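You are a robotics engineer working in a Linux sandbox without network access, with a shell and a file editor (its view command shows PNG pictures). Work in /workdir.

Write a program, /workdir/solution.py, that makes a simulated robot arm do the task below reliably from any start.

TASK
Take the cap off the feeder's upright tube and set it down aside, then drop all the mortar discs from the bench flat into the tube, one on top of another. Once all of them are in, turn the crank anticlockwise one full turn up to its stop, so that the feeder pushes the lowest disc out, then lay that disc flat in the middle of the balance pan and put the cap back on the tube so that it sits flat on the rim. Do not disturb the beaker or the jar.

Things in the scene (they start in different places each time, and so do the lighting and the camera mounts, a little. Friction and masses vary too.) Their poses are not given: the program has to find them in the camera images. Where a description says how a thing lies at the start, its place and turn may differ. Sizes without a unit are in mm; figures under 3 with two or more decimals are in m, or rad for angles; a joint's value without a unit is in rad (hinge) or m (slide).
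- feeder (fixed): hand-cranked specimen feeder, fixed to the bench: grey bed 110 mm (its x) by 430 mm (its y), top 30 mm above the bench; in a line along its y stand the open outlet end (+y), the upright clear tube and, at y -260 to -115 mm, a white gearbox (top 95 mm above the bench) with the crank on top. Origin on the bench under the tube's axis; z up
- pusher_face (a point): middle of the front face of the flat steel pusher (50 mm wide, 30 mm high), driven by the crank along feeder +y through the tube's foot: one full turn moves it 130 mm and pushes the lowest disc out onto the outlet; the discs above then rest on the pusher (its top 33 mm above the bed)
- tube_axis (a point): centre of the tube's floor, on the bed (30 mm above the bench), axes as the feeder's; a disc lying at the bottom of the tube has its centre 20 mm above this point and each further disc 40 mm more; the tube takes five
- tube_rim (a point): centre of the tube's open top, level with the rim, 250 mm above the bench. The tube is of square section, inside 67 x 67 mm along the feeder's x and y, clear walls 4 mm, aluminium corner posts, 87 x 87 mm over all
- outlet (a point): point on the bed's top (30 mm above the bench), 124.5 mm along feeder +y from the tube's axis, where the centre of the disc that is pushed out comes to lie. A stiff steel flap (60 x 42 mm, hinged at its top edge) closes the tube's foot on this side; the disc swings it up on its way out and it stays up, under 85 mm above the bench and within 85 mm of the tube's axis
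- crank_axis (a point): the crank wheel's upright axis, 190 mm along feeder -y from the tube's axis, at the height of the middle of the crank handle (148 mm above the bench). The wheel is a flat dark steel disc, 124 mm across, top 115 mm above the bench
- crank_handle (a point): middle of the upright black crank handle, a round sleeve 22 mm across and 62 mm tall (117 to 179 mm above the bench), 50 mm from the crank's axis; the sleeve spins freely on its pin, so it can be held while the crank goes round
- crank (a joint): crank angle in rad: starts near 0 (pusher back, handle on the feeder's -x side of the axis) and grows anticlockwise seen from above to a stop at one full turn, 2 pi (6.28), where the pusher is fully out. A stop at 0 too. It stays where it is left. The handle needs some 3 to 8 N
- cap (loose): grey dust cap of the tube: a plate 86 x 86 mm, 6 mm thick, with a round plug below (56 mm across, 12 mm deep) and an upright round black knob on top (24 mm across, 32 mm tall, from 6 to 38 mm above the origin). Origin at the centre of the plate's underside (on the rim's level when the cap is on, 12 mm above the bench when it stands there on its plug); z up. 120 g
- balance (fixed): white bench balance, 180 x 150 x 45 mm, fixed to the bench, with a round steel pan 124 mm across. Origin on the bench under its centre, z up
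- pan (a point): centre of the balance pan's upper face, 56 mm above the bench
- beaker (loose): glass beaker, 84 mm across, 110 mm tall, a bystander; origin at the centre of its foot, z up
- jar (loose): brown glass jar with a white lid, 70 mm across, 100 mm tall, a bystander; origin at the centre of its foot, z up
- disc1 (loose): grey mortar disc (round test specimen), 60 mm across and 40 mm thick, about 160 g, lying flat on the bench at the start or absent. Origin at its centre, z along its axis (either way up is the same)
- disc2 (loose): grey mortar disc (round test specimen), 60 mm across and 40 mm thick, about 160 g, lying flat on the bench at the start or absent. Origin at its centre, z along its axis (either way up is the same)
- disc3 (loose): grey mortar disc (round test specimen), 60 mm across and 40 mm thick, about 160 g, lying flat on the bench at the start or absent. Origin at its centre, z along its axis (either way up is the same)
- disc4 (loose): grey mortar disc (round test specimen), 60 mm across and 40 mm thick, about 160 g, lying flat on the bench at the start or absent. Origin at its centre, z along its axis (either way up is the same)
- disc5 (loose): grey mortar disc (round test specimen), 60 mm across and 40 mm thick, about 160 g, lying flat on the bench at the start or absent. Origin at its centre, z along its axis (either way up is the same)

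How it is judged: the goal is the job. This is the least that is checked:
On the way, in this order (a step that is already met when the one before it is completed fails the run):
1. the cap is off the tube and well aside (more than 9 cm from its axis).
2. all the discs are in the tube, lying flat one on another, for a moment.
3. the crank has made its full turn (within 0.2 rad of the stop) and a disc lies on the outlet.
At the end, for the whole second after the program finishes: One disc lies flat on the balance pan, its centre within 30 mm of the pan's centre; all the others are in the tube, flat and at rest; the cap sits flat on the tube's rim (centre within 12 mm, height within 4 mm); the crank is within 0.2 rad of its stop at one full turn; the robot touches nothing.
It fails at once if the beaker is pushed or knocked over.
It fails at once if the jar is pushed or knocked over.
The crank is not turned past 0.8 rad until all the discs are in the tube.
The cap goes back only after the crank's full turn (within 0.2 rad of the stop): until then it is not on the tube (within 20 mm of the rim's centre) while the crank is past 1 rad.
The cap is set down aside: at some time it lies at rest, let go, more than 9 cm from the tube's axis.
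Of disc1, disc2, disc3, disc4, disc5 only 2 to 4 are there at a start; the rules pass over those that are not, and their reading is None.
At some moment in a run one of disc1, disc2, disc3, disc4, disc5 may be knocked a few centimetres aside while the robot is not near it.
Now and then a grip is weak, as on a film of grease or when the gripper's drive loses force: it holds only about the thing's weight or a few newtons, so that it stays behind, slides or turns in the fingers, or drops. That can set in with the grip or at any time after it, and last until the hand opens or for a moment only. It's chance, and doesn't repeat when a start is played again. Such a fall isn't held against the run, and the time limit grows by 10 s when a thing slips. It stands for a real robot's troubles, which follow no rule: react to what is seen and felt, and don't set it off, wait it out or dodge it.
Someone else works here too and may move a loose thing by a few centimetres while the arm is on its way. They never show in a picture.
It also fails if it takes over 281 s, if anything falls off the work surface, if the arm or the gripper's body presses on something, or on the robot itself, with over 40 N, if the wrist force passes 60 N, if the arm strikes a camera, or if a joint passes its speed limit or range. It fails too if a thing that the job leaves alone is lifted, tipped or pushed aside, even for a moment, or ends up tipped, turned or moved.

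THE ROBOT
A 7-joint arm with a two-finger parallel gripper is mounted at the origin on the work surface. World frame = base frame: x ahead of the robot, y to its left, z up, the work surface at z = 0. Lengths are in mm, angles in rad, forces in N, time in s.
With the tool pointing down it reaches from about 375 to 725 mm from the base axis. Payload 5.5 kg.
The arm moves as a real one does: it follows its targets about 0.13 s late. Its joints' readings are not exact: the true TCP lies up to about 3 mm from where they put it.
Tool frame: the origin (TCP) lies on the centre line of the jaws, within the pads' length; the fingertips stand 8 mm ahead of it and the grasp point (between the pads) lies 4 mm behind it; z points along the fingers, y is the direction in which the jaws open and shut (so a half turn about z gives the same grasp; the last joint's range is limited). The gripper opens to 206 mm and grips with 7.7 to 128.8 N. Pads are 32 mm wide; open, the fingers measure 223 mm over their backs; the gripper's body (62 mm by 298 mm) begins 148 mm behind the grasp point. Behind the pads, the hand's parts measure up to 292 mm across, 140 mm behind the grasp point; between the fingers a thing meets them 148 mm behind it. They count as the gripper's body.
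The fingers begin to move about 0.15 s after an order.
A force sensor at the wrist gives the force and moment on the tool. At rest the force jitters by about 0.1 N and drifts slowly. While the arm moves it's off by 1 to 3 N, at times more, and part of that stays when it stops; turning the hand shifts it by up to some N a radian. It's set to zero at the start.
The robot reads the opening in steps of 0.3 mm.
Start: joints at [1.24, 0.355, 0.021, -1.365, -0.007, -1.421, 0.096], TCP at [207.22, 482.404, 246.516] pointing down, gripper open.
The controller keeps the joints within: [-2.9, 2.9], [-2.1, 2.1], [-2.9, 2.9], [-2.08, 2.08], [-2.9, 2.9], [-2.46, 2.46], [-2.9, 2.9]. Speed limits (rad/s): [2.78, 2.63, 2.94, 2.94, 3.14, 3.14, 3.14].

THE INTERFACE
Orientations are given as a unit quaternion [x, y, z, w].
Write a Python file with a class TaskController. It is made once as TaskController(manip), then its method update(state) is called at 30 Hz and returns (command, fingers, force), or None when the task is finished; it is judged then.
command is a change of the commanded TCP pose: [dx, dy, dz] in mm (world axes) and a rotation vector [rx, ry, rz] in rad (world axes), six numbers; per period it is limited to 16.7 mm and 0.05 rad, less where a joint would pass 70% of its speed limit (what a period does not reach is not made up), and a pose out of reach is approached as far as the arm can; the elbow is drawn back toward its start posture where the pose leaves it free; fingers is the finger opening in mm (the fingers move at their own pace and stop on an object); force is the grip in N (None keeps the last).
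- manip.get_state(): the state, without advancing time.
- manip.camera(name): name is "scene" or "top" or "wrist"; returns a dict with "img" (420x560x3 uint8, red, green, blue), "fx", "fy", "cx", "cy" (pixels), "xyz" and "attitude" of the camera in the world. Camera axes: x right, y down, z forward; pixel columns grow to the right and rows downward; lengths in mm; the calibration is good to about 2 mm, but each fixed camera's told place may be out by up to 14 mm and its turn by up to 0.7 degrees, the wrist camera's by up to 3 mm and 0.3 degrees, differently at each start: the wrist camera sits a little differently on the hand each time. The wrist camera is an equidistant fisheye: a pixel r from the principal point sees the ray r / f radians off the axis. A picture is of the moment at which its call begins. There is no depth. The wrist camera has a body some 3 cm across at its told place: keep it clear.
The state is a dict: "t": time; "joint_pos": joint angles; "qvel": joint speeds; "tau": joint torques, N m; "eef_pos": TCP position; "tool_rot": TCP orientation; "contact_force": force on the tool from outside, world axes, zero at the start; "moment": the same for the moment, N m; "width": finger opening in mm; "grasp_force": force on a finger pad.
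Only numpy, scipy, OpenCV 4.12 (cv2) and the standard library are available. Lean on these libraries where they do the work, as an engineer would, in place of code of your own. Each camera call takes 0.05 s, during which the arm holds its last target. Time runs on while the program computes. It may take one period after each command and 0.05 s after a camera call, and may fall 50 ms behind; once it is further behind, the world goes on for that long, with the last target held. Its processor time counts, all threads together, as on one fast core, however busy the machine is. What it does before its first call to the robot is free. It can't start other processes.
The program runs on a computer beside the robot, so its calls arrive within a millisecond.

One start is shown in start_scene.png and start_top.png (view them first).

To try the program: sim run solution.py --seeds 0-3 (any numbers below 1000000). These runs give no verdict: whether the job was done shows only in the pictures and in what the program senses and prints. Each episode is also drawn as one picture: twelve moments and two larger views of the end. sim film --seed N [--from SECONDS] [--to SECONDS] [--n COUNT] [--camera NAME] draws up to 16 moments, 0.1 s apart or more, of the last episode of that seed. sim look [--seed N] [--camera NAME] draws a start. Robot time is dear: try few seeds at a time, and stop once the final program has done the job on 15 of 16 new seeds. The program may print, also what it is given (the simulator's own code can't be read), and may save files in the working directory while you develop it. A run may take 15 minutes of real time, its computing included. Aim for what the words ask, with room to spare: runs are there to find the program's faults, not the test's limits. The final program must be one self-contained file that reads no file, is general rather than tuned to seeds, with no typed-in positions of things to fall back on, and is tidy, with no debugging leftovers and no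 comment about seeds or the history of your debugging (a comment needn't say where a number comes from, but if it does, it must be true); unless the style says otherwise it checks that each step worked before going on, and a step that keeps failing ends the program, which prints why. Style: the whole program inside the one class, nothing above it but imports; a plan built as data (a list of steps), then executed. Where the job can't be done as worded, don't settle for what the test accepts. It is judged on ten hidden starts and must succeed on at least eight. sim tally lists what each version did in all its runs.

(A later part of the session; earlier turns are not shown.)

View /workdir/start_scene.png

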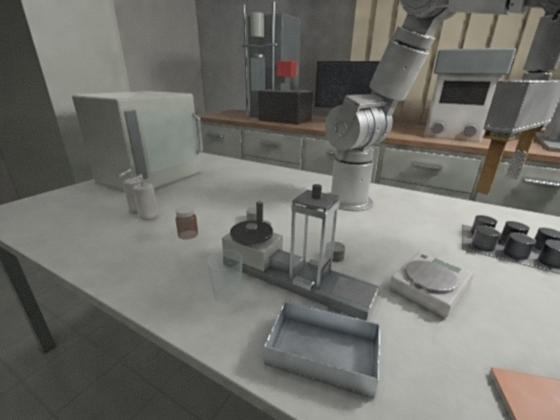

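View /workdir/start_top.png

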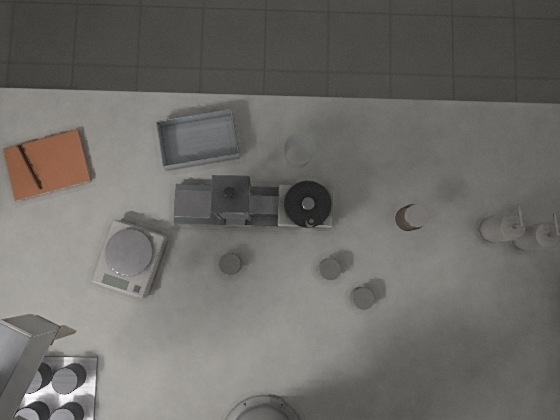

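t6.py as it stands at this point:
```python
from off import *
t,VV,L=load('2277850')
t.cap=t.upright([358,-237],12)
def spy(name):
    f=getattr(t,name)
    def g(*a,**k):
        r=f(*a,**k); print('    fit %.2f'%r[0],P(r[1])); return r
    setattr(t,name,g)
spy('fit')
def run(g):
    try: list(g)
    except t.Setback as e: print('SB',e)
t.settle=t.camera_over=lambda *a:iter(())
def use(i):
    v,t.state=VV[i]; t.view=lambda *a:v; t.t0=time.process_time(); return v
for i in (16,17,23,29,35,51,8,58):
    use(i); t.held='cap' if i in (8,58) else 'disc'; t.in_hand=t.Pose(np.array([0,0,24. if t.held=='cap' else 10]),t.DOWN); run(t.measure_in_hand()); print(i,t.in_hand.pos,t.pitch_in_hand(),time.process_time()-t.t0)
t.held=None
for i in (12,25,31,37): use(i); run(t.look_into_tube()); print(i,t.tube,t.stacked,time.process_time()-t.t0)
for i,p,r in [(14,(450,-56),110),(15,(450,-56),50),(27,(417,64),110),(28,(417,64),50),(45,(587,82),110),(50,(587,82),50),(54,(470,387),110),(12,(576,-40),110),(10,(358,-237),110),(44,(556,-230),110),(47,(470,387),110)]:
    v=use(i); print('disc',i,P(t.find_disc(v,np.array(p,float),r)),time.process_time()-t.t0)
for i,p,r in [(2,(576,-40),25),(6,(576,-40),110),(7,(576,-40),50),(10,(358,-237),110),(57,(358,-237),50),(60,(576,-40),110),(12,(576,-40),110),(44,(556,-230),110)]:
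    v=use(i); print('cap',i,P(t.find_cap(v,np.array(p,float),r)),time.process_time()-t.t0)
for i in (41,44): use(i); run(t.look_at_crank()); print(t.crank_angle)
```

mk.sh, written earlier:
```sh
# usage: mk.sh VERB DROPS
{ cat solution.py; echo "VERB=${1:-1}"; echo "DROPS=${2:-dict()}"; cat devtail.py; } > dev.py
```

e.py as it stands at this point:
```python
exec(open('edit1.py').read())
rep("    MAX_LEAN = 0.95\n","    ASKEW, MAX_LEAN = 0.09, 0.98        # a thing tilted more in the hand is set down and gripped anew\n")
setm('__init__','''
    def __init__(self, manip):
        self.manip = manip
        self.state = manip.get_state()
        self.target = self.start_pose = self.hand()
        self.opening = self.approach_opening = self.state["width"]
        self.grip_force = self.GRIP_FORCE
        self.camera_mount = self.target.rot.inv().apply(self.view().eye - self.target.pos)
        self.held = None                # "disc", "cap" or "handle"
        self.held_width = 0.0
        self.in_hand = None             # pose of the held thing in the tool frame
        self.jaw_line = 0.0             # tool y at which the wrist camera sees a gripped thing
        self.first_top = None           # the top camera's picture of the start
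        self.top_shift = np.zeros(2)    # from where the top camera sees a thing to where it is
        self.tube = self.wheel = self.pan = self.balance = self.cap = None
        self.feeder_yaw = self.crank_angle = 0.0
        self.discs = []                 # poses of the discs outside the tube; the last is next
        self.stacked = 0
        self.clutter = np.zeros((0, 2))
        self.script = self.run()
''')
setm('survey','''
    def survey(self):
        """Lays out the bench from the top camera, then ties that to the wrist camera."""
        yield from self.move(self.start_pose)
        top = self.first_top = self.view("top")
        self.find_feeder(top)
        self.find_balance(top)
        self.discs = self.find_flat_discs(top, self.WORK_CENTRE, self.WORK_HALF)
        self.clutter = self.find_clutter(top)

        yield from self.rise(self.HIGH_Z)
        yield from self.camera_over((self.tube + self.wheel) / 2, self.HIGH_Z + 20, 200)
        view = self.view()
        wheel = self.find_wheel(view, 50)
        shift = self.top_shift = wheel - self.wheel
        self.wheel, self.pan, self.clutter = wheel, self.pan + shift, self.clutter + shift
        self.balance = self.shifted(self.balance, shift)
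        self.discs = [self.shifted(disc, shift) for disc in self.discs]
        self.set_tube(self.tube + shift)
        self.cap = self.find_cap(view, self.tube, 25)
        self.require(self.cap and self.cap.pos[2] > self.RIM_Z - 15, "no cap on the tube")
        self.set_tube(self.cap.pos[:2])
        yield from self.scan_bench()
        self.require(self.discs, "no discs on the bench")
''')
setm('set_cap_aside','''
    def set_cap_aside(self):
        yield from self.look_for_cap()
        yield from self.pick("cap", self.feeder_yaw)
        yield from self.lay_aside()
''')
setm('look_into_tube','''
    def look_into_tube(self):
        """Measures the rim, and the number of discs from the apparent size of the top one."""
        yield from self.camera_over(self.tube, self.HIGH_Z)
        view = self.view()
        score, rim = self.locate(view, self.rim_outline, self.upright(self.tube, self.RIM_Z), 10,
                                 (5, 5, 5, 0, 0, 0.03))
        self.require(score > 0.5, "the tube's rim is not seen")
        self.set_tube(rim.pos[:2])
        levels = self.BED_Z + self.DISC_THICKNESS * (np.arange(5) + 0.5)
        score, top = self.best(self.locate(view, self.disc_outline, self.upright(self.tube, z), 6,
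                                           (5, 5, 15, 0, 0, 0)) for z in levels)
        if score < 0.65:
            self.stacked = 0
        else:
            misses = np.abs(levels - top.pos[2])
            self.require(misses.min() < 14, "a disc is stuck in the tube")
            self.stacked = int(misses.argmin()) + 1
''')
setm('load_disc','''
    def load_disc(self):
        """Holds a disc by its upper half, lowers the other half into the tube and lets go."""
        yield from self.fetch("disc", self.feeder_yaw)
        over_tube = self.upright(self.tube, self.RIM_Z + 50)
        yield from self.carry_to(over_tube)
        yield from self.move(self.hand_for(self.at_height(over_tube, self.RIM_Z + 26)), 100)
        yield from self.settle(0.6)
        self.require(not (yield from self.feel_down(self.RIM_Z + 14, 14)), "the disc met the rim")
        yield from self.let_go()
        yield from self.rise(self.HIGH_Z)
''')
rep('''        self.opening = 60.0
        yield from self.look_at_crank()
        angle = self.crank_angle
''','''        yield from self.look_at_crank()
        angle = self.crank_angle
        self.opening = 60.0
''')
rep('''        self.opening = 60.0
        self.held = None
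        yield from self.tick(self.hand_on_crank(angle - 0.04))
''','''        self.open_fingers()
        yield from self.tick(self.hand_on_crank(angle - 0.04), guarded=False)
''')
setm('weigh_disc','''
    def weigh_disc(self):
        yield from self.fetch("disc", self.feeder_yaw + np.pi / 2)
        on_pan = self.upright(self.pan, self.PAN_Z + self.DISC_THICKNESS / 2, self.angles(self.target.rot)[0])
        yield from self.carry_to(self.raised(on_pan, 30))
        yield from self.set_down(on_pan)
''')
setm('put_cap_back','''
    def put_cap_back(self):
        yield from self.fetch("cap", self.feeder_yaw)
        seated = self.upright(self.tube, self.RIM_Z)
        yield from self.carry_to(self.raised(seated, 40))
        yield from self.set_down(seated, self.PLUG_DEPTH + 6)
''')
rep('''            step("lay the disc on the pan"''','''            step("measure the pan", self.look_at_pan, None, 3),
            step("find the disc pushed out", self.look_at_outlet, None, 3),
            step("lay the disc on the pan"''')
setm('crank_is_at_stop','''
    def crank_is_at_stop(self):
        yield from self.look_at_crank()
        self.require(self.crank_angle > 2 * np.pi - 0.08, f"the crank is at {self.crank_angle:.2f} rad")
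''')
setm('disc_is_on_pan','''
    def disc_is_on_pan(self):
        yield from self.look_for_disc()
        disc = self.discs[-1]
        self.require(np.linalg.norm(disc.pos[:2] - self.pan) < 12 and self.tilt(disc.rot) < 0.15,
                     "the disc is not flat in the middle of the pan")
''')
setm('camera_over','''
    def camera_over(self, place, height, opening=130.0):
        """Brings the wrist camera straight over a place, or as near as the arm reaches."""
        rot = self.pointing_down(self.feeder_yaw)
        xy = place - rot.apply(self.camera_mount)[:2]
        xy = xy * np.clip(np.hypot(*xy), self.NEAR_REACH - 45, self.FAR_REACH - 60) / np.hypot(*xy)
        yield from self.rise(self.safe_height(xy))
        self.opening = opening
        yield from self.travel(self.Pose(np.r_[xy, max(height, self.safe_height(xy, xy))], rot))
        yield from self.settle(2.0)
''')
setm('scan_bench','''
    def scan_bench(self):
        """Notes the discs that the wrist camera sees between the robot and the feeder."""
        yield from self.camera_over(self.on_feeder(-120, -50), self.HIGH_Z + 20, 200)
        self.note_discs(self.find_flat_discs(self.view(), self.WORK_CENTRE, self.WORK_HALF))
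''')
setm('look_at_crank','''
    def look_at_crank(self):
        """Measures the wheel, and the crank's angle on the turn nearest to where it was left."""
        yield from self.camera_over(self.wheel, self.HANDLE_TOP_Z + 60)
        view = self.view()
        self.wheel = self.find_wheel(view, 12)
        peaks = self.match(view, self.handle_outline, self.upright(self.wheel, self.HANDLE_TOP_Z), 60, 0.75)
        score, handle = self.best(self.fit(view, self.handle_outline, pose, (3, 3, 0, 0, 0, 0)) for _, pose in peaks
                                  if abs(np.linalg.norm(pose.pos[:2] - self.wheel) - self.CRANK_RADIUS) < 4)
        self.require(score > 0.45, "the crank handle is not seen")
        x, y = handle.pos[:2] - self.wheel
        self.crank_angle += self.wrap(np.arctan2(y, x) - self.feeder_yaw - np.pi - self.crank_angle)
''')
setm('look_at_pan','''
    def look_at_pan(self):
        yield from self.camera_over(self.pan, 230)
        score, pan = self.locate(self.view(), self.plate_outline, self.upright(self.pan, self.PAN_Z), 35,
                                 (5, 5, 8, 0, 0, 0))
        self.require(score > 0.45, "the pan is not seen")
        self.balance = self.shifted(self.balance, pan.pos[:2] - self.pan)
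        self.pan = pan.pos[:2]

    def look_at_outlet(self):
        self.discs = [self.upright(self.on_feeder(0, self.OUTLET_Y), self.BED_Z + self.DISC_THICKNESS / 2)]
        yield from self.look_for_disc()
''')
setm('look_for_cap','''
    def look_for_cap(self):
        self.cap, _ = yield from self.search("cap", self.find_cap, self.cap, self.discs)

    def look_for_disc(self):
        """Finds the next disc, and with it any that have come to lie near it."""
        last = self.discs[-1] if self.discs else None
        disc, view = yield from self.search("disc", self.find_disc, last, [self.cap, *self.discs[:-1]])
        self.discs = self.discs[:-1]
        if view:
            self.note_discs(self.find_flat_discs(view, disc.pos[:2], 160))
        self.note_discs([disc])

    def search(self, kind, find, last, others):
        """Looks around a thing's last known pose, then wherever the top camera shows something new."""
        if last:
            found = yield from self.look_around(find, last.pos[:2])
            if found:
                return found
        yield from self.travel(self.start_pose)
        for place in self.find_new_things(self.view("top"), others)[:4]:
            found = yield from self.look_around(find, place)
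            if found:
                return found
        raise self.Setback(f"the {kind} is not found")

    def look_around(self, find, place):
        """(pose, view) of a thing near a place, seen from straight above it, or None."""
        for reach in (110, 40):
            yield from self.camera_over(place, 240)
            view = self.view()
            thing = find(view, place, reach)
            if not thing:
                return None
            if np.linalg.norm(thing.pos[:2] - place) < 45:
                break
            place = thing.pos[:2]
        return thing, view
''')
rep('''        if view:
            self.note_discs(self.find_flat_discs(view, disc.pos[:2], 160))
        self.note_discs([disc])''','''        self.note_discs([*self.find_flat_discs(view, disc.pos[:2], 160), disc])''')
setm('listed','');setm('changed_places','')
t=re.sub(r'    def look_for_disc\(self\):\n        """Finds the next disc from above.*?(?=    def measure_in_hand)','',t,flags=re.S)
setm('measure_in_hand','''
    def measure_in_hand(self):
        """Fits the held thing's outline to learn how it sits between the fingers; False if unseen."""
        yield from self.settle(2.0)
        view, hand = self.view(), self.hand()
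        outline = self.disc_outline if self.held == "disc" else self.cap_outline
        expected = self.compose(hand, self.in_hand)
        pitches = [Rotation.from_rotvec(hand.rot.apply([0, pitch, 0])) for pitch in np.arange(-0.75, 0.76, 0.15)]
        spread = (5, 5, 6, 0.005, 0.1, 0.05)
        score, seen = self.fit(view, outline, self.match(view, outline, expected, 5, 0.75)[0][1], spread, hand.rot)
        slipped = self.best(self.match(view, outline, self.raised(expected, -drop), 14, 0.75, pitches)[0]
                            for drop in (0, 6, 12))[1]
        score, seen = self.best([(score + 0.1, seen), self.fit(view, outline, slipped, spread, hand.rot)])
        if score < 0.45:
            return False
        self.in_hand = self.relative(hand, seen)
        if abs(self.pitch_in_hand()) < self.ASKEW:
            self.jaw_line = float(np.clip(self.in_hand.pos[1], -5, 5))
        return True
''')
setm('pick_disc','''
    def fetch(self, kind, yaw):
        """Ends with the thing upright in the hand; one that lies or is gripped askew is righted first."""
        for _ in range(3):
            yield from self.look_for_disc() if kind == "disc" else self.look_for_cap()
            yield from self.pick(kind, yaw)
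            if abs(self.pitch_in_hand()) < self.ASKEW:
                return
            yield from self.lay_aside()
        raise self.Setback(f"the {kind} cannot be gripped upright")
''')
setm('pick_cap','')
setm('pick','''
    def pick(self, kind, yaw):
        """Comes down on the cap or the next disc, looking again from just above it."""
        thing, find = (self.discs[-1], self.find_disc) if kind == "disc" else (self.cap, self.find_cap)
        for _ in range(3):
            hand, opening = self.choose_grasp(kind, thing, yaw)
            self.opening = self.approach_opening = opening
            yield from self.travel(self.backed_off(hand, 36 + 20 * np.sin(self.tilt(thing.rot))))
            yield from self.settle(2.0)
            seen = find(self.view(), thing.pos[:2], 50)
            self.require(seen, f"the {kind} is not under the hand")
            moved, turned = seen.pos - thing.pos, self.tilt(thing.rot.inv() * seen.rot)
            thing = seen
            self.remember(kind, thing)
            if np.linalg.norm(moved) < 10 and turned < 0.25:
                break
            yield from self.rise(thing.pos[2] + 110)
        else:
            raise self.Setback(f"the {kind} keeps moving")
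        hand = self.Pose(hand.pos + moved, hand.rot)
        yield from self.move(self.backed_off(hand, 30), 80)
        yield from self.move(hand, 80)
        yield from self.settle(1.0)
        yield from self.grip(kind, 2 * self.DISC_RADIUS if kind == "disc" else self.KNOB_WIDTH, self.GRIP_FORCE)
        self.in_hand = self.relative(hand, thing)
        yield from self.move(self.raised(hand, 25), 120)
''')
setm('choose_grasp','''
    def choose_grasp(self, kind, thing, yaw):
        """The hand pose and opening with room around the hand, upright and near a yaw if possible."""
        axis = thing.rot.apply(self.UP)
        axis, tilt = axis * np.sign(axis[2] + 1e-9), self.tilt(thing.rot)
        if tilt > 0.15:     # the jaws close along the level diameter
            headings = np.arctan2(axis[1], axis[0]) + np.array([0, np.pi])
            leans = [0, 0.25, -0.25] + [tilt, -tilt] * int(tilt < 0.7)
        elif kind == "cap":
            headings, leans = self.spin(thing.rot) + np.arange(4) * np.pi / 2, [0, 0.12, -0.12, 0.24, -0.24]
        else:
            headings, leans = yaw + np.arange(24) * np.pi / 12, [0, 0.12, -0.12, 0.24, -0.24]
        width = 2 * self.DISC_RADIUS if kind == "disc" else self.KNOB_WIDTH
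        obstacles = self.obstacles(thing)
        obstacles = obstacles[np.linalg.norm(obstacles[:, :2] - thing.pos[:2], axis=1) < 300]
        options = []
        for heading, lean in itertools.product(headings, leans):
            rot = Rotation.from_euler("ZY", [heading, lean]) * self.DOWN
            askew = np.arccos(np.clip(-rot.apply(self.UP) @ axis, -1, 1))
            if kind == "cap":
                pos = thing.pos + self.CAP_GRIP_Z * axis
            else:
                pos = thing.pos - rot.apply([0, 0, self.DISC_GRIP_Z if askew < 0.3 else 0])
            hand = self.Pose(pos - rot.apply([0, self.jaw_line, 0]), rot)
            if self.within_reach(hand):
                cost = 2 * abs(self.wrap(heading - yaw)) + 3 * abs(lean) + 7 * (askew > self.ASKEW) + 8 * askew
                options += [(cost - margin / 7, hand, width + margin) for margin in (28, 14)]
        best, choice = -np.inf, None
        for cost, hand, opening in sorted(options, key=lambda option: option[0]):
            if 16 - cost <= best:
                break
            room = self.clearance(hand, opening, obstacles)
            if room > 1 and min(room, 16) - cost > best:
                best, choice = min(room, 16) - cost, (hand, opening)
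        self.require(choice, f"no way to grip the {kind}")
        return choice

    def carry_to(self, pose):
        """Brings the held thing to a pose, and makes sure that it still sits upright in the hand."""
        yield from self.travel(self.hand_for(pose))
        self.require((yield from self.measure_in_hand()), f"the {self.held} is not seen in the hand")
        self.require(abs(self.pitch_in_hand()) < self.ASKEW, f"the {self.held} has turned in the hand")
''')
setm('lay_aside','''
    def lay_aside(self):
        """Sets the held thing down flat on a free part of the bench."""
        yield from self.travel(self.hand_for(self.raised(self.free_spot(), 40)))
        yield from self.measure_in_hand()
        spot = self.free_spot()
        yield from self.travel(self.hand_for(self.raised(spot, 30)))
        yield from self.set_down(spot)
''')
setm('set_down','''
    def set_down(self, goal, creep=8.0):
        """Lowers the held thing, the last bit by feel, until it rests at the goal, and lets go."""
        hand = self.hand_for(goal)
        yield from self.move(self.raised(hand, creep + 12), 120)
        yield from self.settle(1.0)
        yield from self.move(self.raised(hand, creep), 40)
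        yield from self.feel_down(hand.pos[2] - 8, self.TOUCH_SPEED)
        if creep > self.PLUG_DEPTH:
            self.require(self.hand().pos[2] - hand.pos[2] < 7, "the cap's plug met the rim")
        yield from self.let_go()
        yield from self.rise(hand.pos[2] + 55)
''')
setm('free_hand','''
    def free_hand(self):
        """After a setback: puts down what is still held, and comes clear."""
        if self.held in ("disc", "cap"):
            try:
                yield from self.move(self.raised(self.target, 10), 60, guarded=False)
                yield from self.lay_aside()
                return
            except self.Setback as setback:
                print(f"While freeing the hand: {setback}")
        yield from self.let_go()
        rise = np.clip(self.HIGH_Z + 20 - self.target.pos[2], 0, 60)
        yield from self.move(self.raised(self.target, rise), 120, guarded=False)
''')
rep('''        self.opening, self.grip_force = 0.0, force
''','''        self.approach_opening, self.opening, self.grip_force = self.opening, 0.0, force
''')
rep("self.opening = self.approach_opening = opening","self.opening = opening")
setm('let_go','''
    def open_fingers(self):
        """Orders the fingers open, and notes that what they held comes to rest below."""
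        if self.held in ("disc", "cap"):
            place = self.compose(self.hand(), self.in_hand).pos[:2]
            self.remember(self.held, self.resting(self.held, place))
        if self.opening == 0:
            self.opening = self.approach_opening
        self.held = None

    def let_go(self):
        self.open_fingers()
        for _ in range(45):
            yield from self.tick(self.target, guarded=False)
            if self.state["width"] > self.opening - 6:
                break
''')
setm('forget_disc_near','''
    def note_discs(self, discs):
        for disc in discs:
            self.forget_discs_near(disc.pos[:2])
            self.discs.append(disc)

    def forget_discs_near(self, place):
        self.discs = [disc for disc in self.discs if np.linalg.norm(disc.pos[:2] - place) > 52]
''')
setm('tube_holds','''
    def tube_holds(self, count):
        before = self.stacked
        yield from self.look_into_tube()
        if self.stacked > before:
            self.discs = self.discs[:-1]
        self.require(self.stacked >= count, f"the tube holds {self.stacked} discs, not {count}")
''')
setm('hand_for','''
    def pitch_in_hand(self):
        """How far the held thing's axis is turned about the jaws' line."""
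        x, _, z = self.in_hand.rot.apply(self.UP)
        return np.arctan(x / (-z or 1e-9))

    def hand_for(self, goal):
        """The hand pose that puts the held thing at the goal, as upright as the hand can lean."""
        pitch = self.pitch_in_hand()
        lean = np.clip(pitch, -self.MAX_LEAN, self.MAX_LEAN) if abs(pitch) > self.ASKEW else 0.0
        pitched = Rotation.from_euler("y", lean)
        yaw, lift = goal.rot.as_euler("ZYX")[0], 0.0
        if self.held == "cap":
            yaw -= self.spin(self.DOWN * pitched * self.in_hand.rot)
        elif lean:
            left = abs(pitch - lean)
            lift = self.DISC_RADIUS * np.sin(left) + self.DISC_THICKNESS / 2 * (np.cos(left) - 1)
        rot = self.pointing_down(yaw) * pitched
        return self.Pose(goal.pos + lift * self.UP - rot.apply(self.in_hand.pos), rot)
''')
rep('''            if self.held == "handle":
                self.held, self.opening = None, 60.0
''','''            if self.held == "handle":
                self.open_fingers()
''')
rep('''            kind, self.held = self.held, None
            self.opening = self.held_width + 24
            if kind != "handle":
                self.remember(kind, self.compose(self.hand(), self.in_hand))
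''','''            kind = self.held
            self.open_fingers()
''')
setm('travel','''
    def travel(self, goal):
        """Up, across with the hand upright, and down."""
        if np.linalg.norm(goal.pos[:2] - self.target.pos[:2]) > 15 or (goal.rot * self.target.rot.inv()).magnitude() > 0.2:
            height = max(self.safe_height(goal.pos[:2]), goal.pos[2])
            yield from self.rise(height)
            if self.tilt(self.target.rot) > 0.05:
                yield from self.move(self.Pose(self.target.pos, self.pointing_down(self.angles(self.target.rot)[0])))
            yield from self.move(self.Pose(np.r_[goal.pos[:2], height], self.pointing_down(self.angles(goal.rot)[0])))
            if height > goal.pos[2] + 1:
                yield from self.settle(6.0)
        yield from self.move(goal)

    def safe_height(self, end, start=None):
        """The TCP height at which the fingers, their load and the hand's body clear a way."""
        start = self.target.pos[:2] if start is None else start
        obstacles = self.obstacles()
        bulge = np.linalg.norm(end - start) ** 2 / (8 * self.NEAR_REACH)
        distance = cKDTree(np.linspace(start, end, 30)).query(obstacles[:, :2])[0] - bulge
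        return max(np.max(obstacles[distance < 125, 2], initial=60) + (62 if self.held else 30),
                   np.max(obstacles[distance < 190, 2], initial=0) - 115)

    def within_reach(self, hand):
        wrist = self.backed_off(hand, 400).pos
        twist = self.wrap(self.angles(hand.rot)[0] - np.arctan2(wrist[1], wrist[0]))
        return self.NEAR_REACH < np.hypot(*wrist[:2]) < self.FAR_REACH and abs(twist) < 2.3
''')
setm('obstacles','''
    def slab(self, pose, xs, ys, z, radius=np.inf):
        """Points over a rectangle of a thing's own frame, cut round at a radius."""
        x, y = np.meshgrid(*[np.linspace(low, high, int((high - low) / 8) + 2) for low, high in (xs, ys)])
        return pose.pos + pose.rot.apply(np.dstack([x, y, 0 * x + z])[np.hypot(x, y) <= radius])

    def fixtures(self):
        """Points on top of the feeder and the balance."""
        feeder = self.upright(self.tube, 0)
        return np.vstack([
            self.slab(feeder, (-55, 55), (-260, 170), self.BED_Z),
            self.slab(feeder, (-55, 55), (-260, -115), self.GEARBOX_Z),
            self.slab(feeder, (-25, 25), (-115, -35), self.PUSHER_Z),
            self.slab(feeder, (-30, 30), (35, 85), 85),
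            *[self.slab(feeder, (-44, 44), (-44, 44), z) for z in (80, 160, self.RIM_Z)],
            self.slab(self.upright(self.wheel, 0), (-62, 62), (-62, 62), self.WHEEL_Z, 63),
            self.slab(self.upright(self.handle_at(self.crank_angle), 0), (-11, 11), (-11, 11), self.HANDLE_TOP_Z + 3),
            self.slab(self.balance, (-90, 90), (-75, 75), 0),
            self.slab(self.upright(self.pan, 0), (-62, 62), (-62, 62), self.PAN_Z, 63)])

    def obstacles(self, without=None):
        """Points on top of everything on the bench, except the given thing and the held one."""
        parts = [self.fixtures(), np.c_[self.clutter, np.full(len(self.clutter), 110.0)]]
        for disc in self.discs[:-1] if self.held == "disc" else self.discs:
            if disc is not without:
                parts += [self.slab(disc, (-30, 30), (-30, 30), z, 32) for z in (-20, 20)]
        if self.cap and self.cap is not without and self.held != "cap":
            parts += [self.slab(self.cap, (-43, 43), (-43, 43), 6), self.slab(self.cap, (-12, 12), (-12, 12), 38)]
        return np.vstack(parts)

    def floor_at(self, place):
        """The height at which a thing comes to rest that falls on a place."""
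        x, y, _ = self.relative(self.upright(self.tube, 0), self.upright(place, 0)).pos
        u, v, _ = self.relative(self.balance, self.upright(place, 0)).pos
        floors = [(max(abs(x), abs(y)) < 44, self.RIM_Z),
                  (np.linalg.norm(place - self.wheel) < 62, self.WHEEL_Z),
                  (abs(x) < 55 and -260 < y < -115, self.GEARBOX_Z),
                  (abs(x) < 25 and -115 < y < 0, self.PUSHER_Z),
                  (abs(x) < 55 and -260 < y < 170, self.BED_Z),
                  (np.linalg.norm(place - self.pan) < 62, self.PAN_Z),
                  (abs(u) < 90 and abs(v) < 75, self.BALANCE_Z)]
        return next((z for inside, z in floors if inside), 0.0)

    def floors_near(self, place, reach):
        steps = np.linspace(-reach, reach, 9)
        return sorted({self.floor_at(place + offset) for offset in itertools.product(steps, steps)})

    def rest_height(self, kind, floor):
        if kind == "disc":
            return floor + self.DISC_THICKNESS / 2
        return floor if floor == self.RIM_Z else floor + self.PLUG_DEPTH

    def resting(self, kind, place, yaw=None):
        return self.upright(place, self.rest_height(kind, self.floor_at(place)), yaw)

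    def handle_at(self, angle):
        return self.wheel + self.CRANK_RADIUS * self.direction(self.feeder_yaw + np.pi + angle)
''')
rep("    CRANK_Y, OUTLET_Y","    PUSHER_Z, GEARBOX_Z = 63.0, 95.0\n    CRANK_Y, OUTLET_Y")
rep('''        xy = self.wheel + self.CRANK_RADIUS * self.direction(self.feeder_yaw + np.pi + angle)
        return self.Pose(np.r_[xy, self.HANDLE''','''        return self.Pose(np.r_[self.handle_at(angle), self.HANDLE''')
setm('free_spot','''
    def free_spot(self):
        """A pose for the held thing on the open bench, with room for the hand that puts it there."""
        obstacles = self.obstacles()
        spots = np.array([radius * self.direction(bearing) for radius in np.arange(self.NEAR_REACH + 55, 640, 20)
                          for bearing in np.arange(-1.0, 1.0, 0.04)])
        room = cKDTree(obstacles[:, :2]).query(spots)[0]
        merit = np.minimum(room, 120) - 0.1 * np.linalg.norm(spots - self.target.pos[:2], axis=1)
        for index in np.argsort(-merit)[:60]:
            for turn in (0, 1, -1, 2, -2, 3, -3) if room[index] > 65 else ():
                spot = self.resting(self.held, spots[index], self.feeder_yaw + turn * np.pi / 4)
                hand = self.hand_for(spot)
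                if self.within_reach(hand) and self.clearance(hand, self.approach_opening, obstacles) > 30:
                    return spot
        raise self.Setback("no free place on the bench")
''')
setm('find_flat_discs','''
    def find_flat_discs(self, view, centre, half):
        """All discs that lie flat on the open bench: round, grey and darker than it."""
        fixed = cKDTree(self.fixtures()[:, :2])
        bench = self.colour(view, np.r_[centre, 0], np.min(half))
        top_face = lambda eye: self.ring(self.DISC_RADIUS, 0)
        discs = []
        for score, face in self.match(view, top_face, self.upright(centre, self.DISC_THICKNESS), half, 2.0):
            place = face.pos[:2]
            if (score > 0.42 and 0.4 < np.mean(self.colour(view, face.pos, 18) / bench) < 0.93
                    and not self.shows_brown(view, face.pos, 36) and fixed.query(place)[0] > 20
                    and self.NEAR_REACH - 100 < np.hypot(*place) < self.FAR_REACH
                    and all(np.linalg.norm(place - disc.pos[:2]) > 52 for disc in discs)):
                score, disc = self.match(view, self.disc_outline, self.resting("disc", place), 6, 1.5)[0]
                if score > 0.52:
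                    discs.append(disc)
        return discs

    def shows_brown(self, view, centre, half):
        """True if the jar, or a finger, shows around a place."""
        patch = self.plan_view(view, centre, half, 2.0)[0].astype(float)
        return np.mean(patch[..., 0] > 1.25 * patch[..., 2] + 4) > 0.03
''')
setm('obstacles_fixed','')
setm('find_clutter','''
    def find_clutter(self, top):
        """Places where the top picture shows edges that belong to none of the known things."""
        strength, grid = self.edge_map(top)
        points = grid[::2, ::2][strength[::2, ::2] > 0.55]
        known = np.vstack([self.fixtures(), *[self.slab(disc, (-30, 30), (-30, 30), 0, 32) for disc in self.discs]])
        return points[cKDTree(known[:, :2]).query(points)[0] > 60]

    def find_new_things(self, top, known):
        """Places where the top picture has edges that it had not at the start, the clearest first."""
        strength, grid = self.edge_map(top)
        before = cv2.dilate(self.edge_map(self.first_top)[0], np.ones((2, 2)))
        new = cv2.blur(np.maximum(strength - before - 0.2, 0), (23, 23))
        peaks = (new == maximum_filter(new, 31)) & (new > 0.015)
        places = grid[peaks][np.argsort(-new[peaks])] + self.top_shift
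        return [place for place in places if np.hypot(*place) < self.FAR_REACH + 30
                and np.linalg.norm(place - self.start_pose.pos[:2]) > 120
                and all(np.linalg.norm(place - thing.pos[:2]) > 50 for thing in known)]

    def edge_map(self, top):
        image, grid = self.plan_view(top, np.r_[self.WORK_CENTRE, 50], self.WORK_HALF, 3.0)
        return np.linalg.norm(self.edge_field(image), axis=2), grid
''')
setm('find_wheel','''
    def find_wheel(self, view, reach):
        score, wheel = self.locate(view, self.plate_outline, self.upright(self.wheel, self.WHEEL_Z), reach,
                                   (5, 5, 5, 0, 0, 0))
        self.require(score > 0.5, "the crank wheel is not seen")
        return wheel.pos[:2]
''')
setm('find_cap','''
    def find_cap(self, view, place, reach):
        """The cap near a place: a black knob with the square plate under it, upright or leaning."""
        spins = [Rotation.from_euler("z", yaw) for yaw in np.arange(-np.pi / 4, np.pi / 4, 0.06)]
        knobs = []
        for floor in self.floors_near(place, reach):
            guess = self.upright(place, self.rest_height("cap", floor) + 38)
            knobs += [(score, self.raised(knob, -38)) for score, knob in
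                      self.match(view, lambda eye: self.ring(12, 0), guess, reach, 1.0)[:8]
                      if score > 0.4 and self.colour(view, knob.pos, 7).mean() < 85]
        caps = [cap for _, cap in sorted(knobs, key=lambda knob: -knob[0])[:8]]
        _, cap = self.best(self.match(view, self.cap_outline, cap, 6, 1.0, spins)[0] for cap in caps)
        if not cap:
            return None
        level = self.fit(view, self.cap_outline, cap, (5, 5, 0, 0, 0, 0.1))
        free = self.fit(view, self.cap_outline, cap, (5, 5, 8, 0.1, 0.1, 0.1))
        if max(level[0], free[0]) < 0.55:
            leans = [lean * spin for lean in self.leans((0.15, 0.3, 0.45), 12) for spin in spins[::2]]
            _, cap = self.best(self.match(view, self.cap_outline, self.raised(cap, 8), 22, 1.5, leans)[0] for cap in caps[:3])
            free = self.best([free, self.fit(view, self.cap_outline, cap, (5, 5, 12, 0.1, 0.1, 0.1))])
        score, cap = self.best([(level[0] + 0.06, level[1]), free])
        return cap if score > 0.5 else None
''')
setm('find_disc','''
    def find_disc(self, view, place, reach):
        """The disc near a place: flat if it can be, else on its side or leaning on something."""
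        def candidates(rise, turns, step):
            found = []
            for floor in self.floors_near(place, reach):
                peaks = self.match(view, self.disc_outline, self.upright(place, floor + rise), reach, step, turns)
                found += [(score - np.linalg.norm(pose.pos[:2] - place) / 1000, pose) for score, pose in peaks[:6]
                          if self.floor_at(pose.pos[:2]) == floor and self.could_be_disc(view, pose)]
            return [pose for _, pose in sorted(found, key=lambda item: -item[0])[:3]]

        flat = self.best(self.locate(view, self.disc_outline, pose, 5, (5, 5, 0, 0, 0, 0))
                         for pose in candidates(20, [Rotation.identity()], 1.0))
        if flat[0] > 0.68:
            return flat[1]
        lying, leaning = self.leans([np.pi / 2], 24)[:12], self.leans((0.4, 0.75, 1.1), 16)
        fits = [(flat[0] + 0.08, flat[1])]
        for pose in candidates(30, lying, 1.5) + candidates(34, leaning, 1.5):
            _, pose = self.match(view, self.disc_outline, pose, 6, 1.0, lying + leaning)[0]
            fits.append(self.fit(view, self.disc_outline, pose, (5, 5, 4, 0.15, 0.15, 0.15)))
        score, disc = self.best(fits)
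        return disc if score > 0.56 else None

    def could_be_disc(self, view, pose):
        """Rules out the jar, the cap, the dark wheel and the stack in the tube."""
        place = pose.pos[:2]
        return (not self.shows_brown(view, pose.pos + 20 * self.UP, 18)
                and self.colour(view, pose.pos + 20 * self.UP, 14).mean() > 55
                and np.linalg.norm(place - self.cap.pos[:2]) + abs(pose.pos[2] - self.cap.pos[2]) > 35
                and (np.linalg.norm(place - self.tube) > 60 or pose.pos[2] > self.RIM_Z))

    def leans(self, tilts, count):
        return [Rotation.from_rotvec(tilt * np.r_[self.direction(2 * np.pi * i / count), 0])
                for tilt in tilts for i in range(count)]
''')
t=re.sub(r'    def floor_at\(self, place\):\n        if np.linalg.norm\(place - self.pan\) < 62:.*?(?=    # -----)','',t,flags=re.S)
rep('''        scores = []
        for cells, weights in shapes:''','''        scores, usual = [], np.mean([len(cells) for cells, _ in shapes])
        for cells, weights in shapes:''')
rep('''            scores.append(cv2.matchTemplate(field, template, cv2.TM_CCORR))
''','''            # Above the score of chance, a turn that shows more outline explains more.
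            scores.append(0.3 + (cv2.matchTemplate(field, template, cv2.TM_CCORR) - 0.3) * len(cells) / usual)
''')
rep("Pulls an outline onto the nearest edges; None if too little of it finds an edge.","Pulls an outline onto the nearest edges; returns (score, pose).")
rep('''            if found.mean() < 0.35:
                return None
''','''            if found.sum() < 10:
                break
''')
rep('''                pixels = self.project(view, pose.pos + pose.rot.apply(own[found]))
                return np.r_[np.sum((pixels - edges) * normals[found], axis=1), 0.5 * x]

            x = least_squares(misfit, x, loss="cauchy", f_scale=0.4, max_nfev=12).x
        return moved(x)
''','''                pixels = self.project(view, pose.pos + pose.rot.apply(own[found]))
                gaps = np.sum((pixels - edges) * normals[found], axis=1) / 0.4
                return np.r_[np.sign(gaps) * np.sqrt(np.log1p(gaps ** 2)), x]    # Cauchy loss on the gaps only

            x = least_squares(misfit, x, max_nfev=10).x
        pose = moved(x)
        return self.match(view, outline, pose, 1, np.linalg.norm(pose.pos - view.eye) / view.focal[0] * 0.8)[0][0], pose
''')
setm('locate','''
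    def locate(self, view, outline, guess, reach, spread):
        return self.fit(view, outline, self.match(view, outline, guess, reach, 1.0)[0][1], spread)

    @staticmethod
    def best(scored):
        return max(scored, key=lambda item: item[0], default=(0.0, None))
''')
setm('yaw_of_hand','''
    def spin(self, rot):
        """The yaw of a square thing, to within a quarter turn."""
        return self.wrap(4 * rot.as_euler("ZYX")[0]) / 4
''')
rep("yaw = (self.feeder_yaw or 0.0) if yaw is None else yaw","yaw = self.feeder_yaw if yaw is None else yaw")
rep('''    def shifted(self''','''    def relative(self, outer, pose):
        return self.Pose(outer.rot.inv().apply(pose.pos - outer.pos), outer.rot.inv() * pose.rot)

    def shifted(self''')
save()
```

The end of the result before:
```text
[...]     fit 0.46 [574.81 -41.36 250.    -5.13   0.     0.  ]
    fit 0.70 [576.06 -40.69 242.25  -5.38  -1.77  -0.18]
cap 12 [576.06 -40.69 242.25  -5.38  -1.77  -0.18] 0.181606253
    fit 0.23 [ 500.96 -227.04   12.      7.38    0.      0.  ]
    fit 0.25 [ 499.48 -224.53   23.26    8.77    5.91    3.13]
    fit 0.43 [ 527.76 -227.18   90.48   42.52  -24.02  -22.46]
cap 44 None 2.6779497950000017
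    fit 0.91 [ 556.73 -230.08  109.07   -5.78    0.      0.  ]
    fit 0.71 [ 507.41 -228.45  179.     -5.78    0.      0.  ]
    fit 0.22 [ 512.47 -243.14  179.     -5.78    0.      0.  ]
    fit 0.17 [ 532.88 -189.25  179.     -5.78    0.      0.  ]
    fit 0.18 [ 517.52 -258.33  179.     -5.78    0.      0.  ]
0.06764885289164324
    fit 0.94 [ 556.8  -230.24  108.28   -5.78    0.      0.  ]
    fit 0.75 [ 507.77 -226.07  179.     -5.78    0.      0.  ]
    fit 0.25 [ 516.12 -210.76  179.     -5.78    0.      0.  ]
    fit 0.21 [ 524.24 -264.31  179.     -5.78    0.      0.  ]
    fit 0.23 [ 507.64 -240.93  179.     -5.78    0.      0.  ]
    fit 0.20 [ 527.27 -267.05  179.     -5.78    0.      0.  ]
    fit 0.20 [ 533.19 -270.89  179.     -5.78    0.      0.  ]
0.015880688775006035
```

```bash
cd /workdir; cat > e.py <<'EOF'
exec(open('edit1.py').read())
rep('''    def locate(self''','''    def fit_solid(self, view, outline, guess, spread):
        """As fit, for a plain opaque thing: edges that show inside its outline count against it."""
        score, pose = self.fit(view, outline, guess, spread)
        pixels = np.round(self.project(view, self.placed(outline, pose, view.eye)[0])).astype(np.int32)
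        inside = np.zeros(view.image.shape[:2], np.uint8)
        cv2.fillConvexPoly(inside, cv2.convexHull(pixels), 1)
        for pixel in pixels:
            cv2.circle(inside, pixel.tolist(), 4, 0, -1)
        if not inside.any():
            return 0.0, pose
        x, y, width, height = cv2.boundingRect(inside)
        window = np.s_[y:y + height, x:x + width]
        strength = np.linalg.norm(self.edge_field(view.image[window]), axis=2)
        return score - 0.7 * max(strength[inside[window] > 0].mean() - 0.15, 0), pose

    def locate(self''')
rep("self.fit(view, self.cap_outline","self.fit_solid(view, self.cap_outline")
rep("fits.append(self.fit(view","fits.append(self.fit_solid(view")
rep('''self.best(self.locate(view, self.disc_outline, pose, 5, (5, 5, 0, 0, 0, 0))
''','''self.best(self.fit_solid(view, self.disc_outline, self.match(view, self.disc_outline, pose, 5, 1.0)[0][1],
                                        (5, 5, 0, 0, 0, 0))
''')
rep('''        if score < 0.65:
            self.stacked = 0
        else:
            misses = np.abs(levels - top.pos[2])
            self.require(misses.min() < 14, "a disc is stuck in the tube")
            self.stacked = int(misses.argmin()) + 1
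''','''        self.stacked = int(np.abs(levels + 4 - top.pos[2]).argmin()) + 1 if score > 0.68 else 0
''')
rep("score, cap = self.best([(level[0] + 0.06, level[1]), free])","score, cap = self.best([(level[0] + 0.1, level[1]), free])")
save()
EOF
python3 e.py; sed -i "s/^spy('fit')/spy('fit_solid')/" t6.py; python3 t6.py | tail -n +13
sh mk.sh 1 "{1:2.0,3:1.5,5:2.2,7:2.5,9:2.0,11:2.7}"; sim run dev.py --seeds 4
```

```text
    fit 0.72 [450.41 -56.23  20.    -5.78   0.     0.  ]
    fit 0.21 [443.97 -95.28  20.    -5.78   0.     0.  ]
    fit 0.12 [409.19  17.03  20.    -5.78   0.     0.  ]
disc 14 [450.41 -56.23  20.    -5.78   0.     0.  ] 0.2393991729999998
    fit 0.64 [452.13 -57.02  20.    -5.78   0.     0.  ]
    fit 0.13 [447.77 -86.81  20.    -5.78   0.     0.  ]
    fit 0.12 [446.69 -86.62  20.    -5.78   0.     0.  ]
    fit 0.44 [403.34 -49.35  26.22  44.32  53.42 111.15]
    fit 0.53 [ 456.08  -60.75   34.65 -174.92    1.84 -150.14]
    fit 0.55 [ 455.64  -61.47   32.85 -174.34    1.41 -150.24]
    fit 0.56 [454.4  -61.88  32.21  -7.89  -4.68 -29.29]
    fit 0.57 [455.53 -53.32  32.38 -17.17  -4.17   6.76]
    fit 0.57 [453.74 -52.14  31.07 -14.69   2.81   6.98]
disc 15 [452.13 -57.02  20.    -5.78   0.     0.  ] 0.9793237559999999
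    fit 0.68 [416.95  64.17  20.    -5.78   0.     0.  ]
    fit 0.24 [410.18  27.46  20.    -5.78   0.     0.  ]
    fit 0.19 [414.65  45.53  20.    -5.78   0.     0.  ]
disc 27 [416.95  64.17  20.    -5.78   0.     0.  ] 0.1712832010000005
    fit 0.53 [417.36  64.59  20.    -5.78   0.     0.  ]
    fit 0.52 [417.36  64.59  20.    -5.78   0.     0.  ]
    fit -0.07 [418.81  49.38  20.    -5.78   0.     0.  ]
    fit 0.42 [ 419.37   64.96   27.7   145.63    0.22 -179.78]
    fit 0.20 [425.11  41.38  35.56  86.89  58.18 102.1 ]
    fit 0.17 [ 429.52   54.2    28.5  -142.09   -7.45 -149.28]
    fit 0.35 [422.8   65.34  32.63  -3.14  -7.24   1.58]
    fit 0.32 [410.24  62.16  31.91 -11.98  31.31 -15.75]
    fit 0.21 [423.92  69.45  43.23  -6.35  16.17   5.27]
disc 28 [417.36  64.59  20.    -5.78   0.     0.  ] 1.0061470479999999
    fit 0.94 [587.03  82.52  50.    -5.78   0.     0.  ]
    fit 0.94 [587.02  82.48  50.    -5.78   0.     0.  ]
    fit 0.06 [580.86  66.05  50.    -5.78   0.     0.  ]
disc 45 [587.03  82.52  50.    -5.78   0.     0.  ] 0.21661424900000004
    fit 0.81 [590.71  81.19  50.    -5.78   0.     0.  ]
    fit 0.17 [594.79  99.2   50.    -5.78   0.     0.  ]
    fit 0.15 [592.96  99.14  50.    -5.78   0.     0.  ]
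disc 50 [590.71  81.19  50.    -5.78   0.     0.  ] 0.1764496280000003
    fit 0.88 [469.84 387.45  76.    -5.78   0.     0.  ]
    fit 0.12 [463.79 354.81  76.    -5.78   0.     0.  ]
    fit 0.12 [463.79 354.81  76.    -5.78   0.     0.  ]
disc 54 [469.84 387.45  76.    -5.78   0.     0.  ] 0.21470007699999982
    fit 0.08 [573.81 -49.42 270.    -5.78   0.     0.  ]
    fit 0.11 [584.37 -33.04 270.    -5.78   0.     0.  ]
    fit 0.13 [ 561.59 -125.41   83.     -5.78    0.      0.  ]
    fit 0.16 [572.93 -87.03 287.06  16.62 -48.35  59.04]
    fit 0.17 [568.21 -28.76 280.51 -14.5   -5.3  -67.72]
    fit 0.37 [ 574.86 -125.88  109.82   -2.19  -11.66   76.13]
    fit 0.10 [584.6  -30.9  286.37  -2.69   7.58 -79.84]
    fit 0.27 [ 579.65 -128.93  102.67   11.92  -37.4   -21.61]
    fit 0.26 [ 555.78 -125.03  102.97    3.55   40.65    1.13]
disc 12 None 1.919664986
    fit 0.12 [ 371.11 -260.93   20.     -5.78    0.      0.  ]
    fit 0.07 [ 339.55 -250.45   26.55   98.48   50.86  114.1 ]
    fit 0.43 [ 381.32 -227.19   28.29   64.11   72.58   68.61]
    fit 0.12 [ 369.54 -255.18   31.21   16.96  -45.29   57.07]
    fit 0.15 [ 377.76 -254.03   35.07   91.99  -52.47  -98.84]
    fit 0.19 [ 335.88 -249.86   31.22   91.15   52.99   98.55]
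    fit 0.09 [ 341.96 -247.84   33.22   -4.64    1.    -12.49]
disc 10 None 0.8998462759999999
    fit 0.08 [ 568.89 -125.5    83.     -5.78    0.      0.  ]
    fit 0.36 [ 570.76 -135.67   93.25    1.08   28.97  103.52]
    fit 0.19 [ 569.57 -118.39   98.91   -8.27   -1.25  -44.92]
    fit 0.24 [ 569.17 -133.48  106.48   -5.45   25.19  -90.78]
    fit 0.35 [ 568.73 -138.07  105.28  -10.35  -23.44  102.08]
disc 44 None 1.6544434629999998
    fit 0.15 [499.34 388.83  76.    -5.78   0.     0.  ]
    fit 0.21 [446.64 367.2   76.    -5.78   0.     0.  ]
    fit 0.21 [446.62 367.18  76.    -5.78   0.     0.  ]
    fit 0.38 [ 397.06  393.95   74.73 -104.97   42.69 -108.88]
    fit 0.40 [411.23 341.17  72.58   5.97 -39.37  76.7 ]
    fit 0.13 [497.5  424.84  88.21   3.18  32.65  99.45]
    fit 0.09 [403.15 317.42  72.97 -18.75  26.83 -80.22]
    fit 0.16 [442.28 381.14  91.43   4.6   16.29  26.31]
    fit 0.18 [447.42 399.36  94.97  -7.98   9.9   13.19]
disc 47 None 1.4248154389999996
    fit 0.70 [574.88 -42.86 250.    -6.45   0.     0.  ]
    fit 0.71 [574.89 -42.57 248.78  -6.5   -0.11  -0.1 ]
cap 2 [574.88 -42.86 250.    -6.45   0.     0.  ] 0.2590832890000012
    fit 0.68 [575.69 -41.81 250.    -6.97   0.     0.  ]
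    fit 0.71 [575.64 -41.77 246.52  -6.98   0.86   0.7 ]
cap 6 [575.69 -41.81 250.    -6.97   0.     0.  ] 0.4599687269999997
    fit 0.46 [577.2  -41.78 250.    -5.43   0.     0.  ]
    fit 0.54 [575.37 -41.91 245.67  -6.89   1.1   -1.46]
    fit 0.29 [581.09 -35.67 261.38  -9.5   -2.86   5.91]
cap 7 [577.2  -41.78 250.    -5.43   0.     0.  ] 2.8603668140000007
    fit 0.62 [ 358.46 -236.95   12.     -6.15    0.      0.  ]
    fit 0.65 [ 358.35 -236.15    7.39   -5.79    0.69    0.85]
cap 10 [ 358.46 -236.95   12.     -6.15    0.      0.  ] 0.26719111499999926
    fit 0.53 [ 360.43 -236.06   12.     -5.47    0.      0.  ]
    fit 0.54 [ 359.83 -236.28    9.19   -5.47    1.1    -1.22]
    fit 0.52 [ 360.53 -238.     12.92   -4.9    -1.5    -4.11]
cap 57 [ 360.43 -236.06   12.     -5.47    0.      0.  ] 3.096764781000001
    fit 0.73 [576.33 -40.94 250.    -5.62   0.     0.  ]
    fit 0.77 [576.18 -40.76 246.72  -5.5    0.47   0.58]
cap 60 [576.33 -40.94 250.    -5.62   0.     0.  ] 0.7526827850000011
    fit 0.10 [574.81 -41.36 250.    -5.13   0.     0.  ]
    fit 0.33 [576.06 -40.69 242.25  -5.38  -1.77  -0.18]
    fit 0.12 [575.82 -39.51 246.2   -1.66   5.98  14.63]
cap 12 None 1.4814522140000008
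    fit -0.02 [ 500.96 -227.04   12.      7.38    0.      0.  ]
    fit 0.02 [ 499.48 -224.53   23.26    8.77    5.91    3.13]
    fit 0.14 [ 527.76 -227.18   90.48   42.52  -24.02  -22.46]
cap 44 None 4.267928645000001
0.06764885289164324
0.015880688775006035
seed 4: ran (101.25 s, 16.85 s of it while the program computed)
  peaks (forces smoothed over 0.04 s; joint_speed as a share of its limit): {'wrist_N': 3.36, 'joint_speed': 0.32}
  printed:
    tag 2c7b
      5.3 cap [588.6  -8.2 250.   -3.7   0.    0. ] v 2
      6.3 == survey None stack 0 tube [588.6  -8.2] crank 0.00 v 4
      7.5 cap [590.3  -6.6 244.3  -3.3   0.1   0.8] v 4
      9.2 cap [591.1  -5.7 250.   -3.3   0.    0. ] v 5
      15.4 TEST DROP cap [443.9 225.6 313. ]
      16.8 == set_cap_aside the cap slipped out of the hand stack 0 tube [588.6  -8.2] crank 0.00 v 6
      17.8 cap None v 6
      24.1 cap None v 8
      26.9 cap None v 9
      27.8 == cap_is_aside the cap is not found stack 0 tube [588.6  -8.2] crank 0.00 v 10
    28 s, set the cap aside: the cap slipped out of the hand; the cap is not found
      30.9 cap None v 10
      35.8 cap None v 12
      38.5 cap None v 13
      39.4 == set_cap_aside the cap is not found stack 0 tube [588.6  -8.2] crank 0.00 v 14
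      42.5 cap None v 14
      47.8 cap None v 16
      49.8 cap None v 17
      51.4 == cap_is_aside the cap is not found stack 0 tube [588.6  -8.2] crank 0.00 v 18
    51 s, set the cap aside: the cap is not found; the cap is not found
      54.6 cap None v 18
      60.8 cap None v 20
      63.4 cap None v 21
      64.3 == set_cap_aside the cap is not found stack 0 tube [588.6  -8.2] crank 0.00 v 22
      67.4 cap None v 22
      73.8 cap None v 24
      75.9 cap None v 25
      76.8 == cap_is_aside the cap is not found stack 0 tube [588.6  -8.2] crank 0.00 v 26
    77 s, set the cap aside: the cap is not found; the cap is not found
      79.9 cap None v 26
      85.5 cap None v 28
      87.5 cap None v 29
      88.4 == set_cap_aside the cap is not found stack 0 tube [588.6  -8.2] crank 0.00 v 30
      91.5 cap None v 30
      96.3 cap None v 32
      99.1 cap None v 33
      100.0 == cap_is_aside the cap is not found stack 0 tube [588.6  -8.2] crank 0.00 v 34
    100 s, set the cap aside: the cap is not found; the cap is not found
    Giving up: could not set the cap aside (the cap is not found; the cap is not found).
seed 4 drawn, picture: /workdir/pics/film_8_4.png
1 run
```

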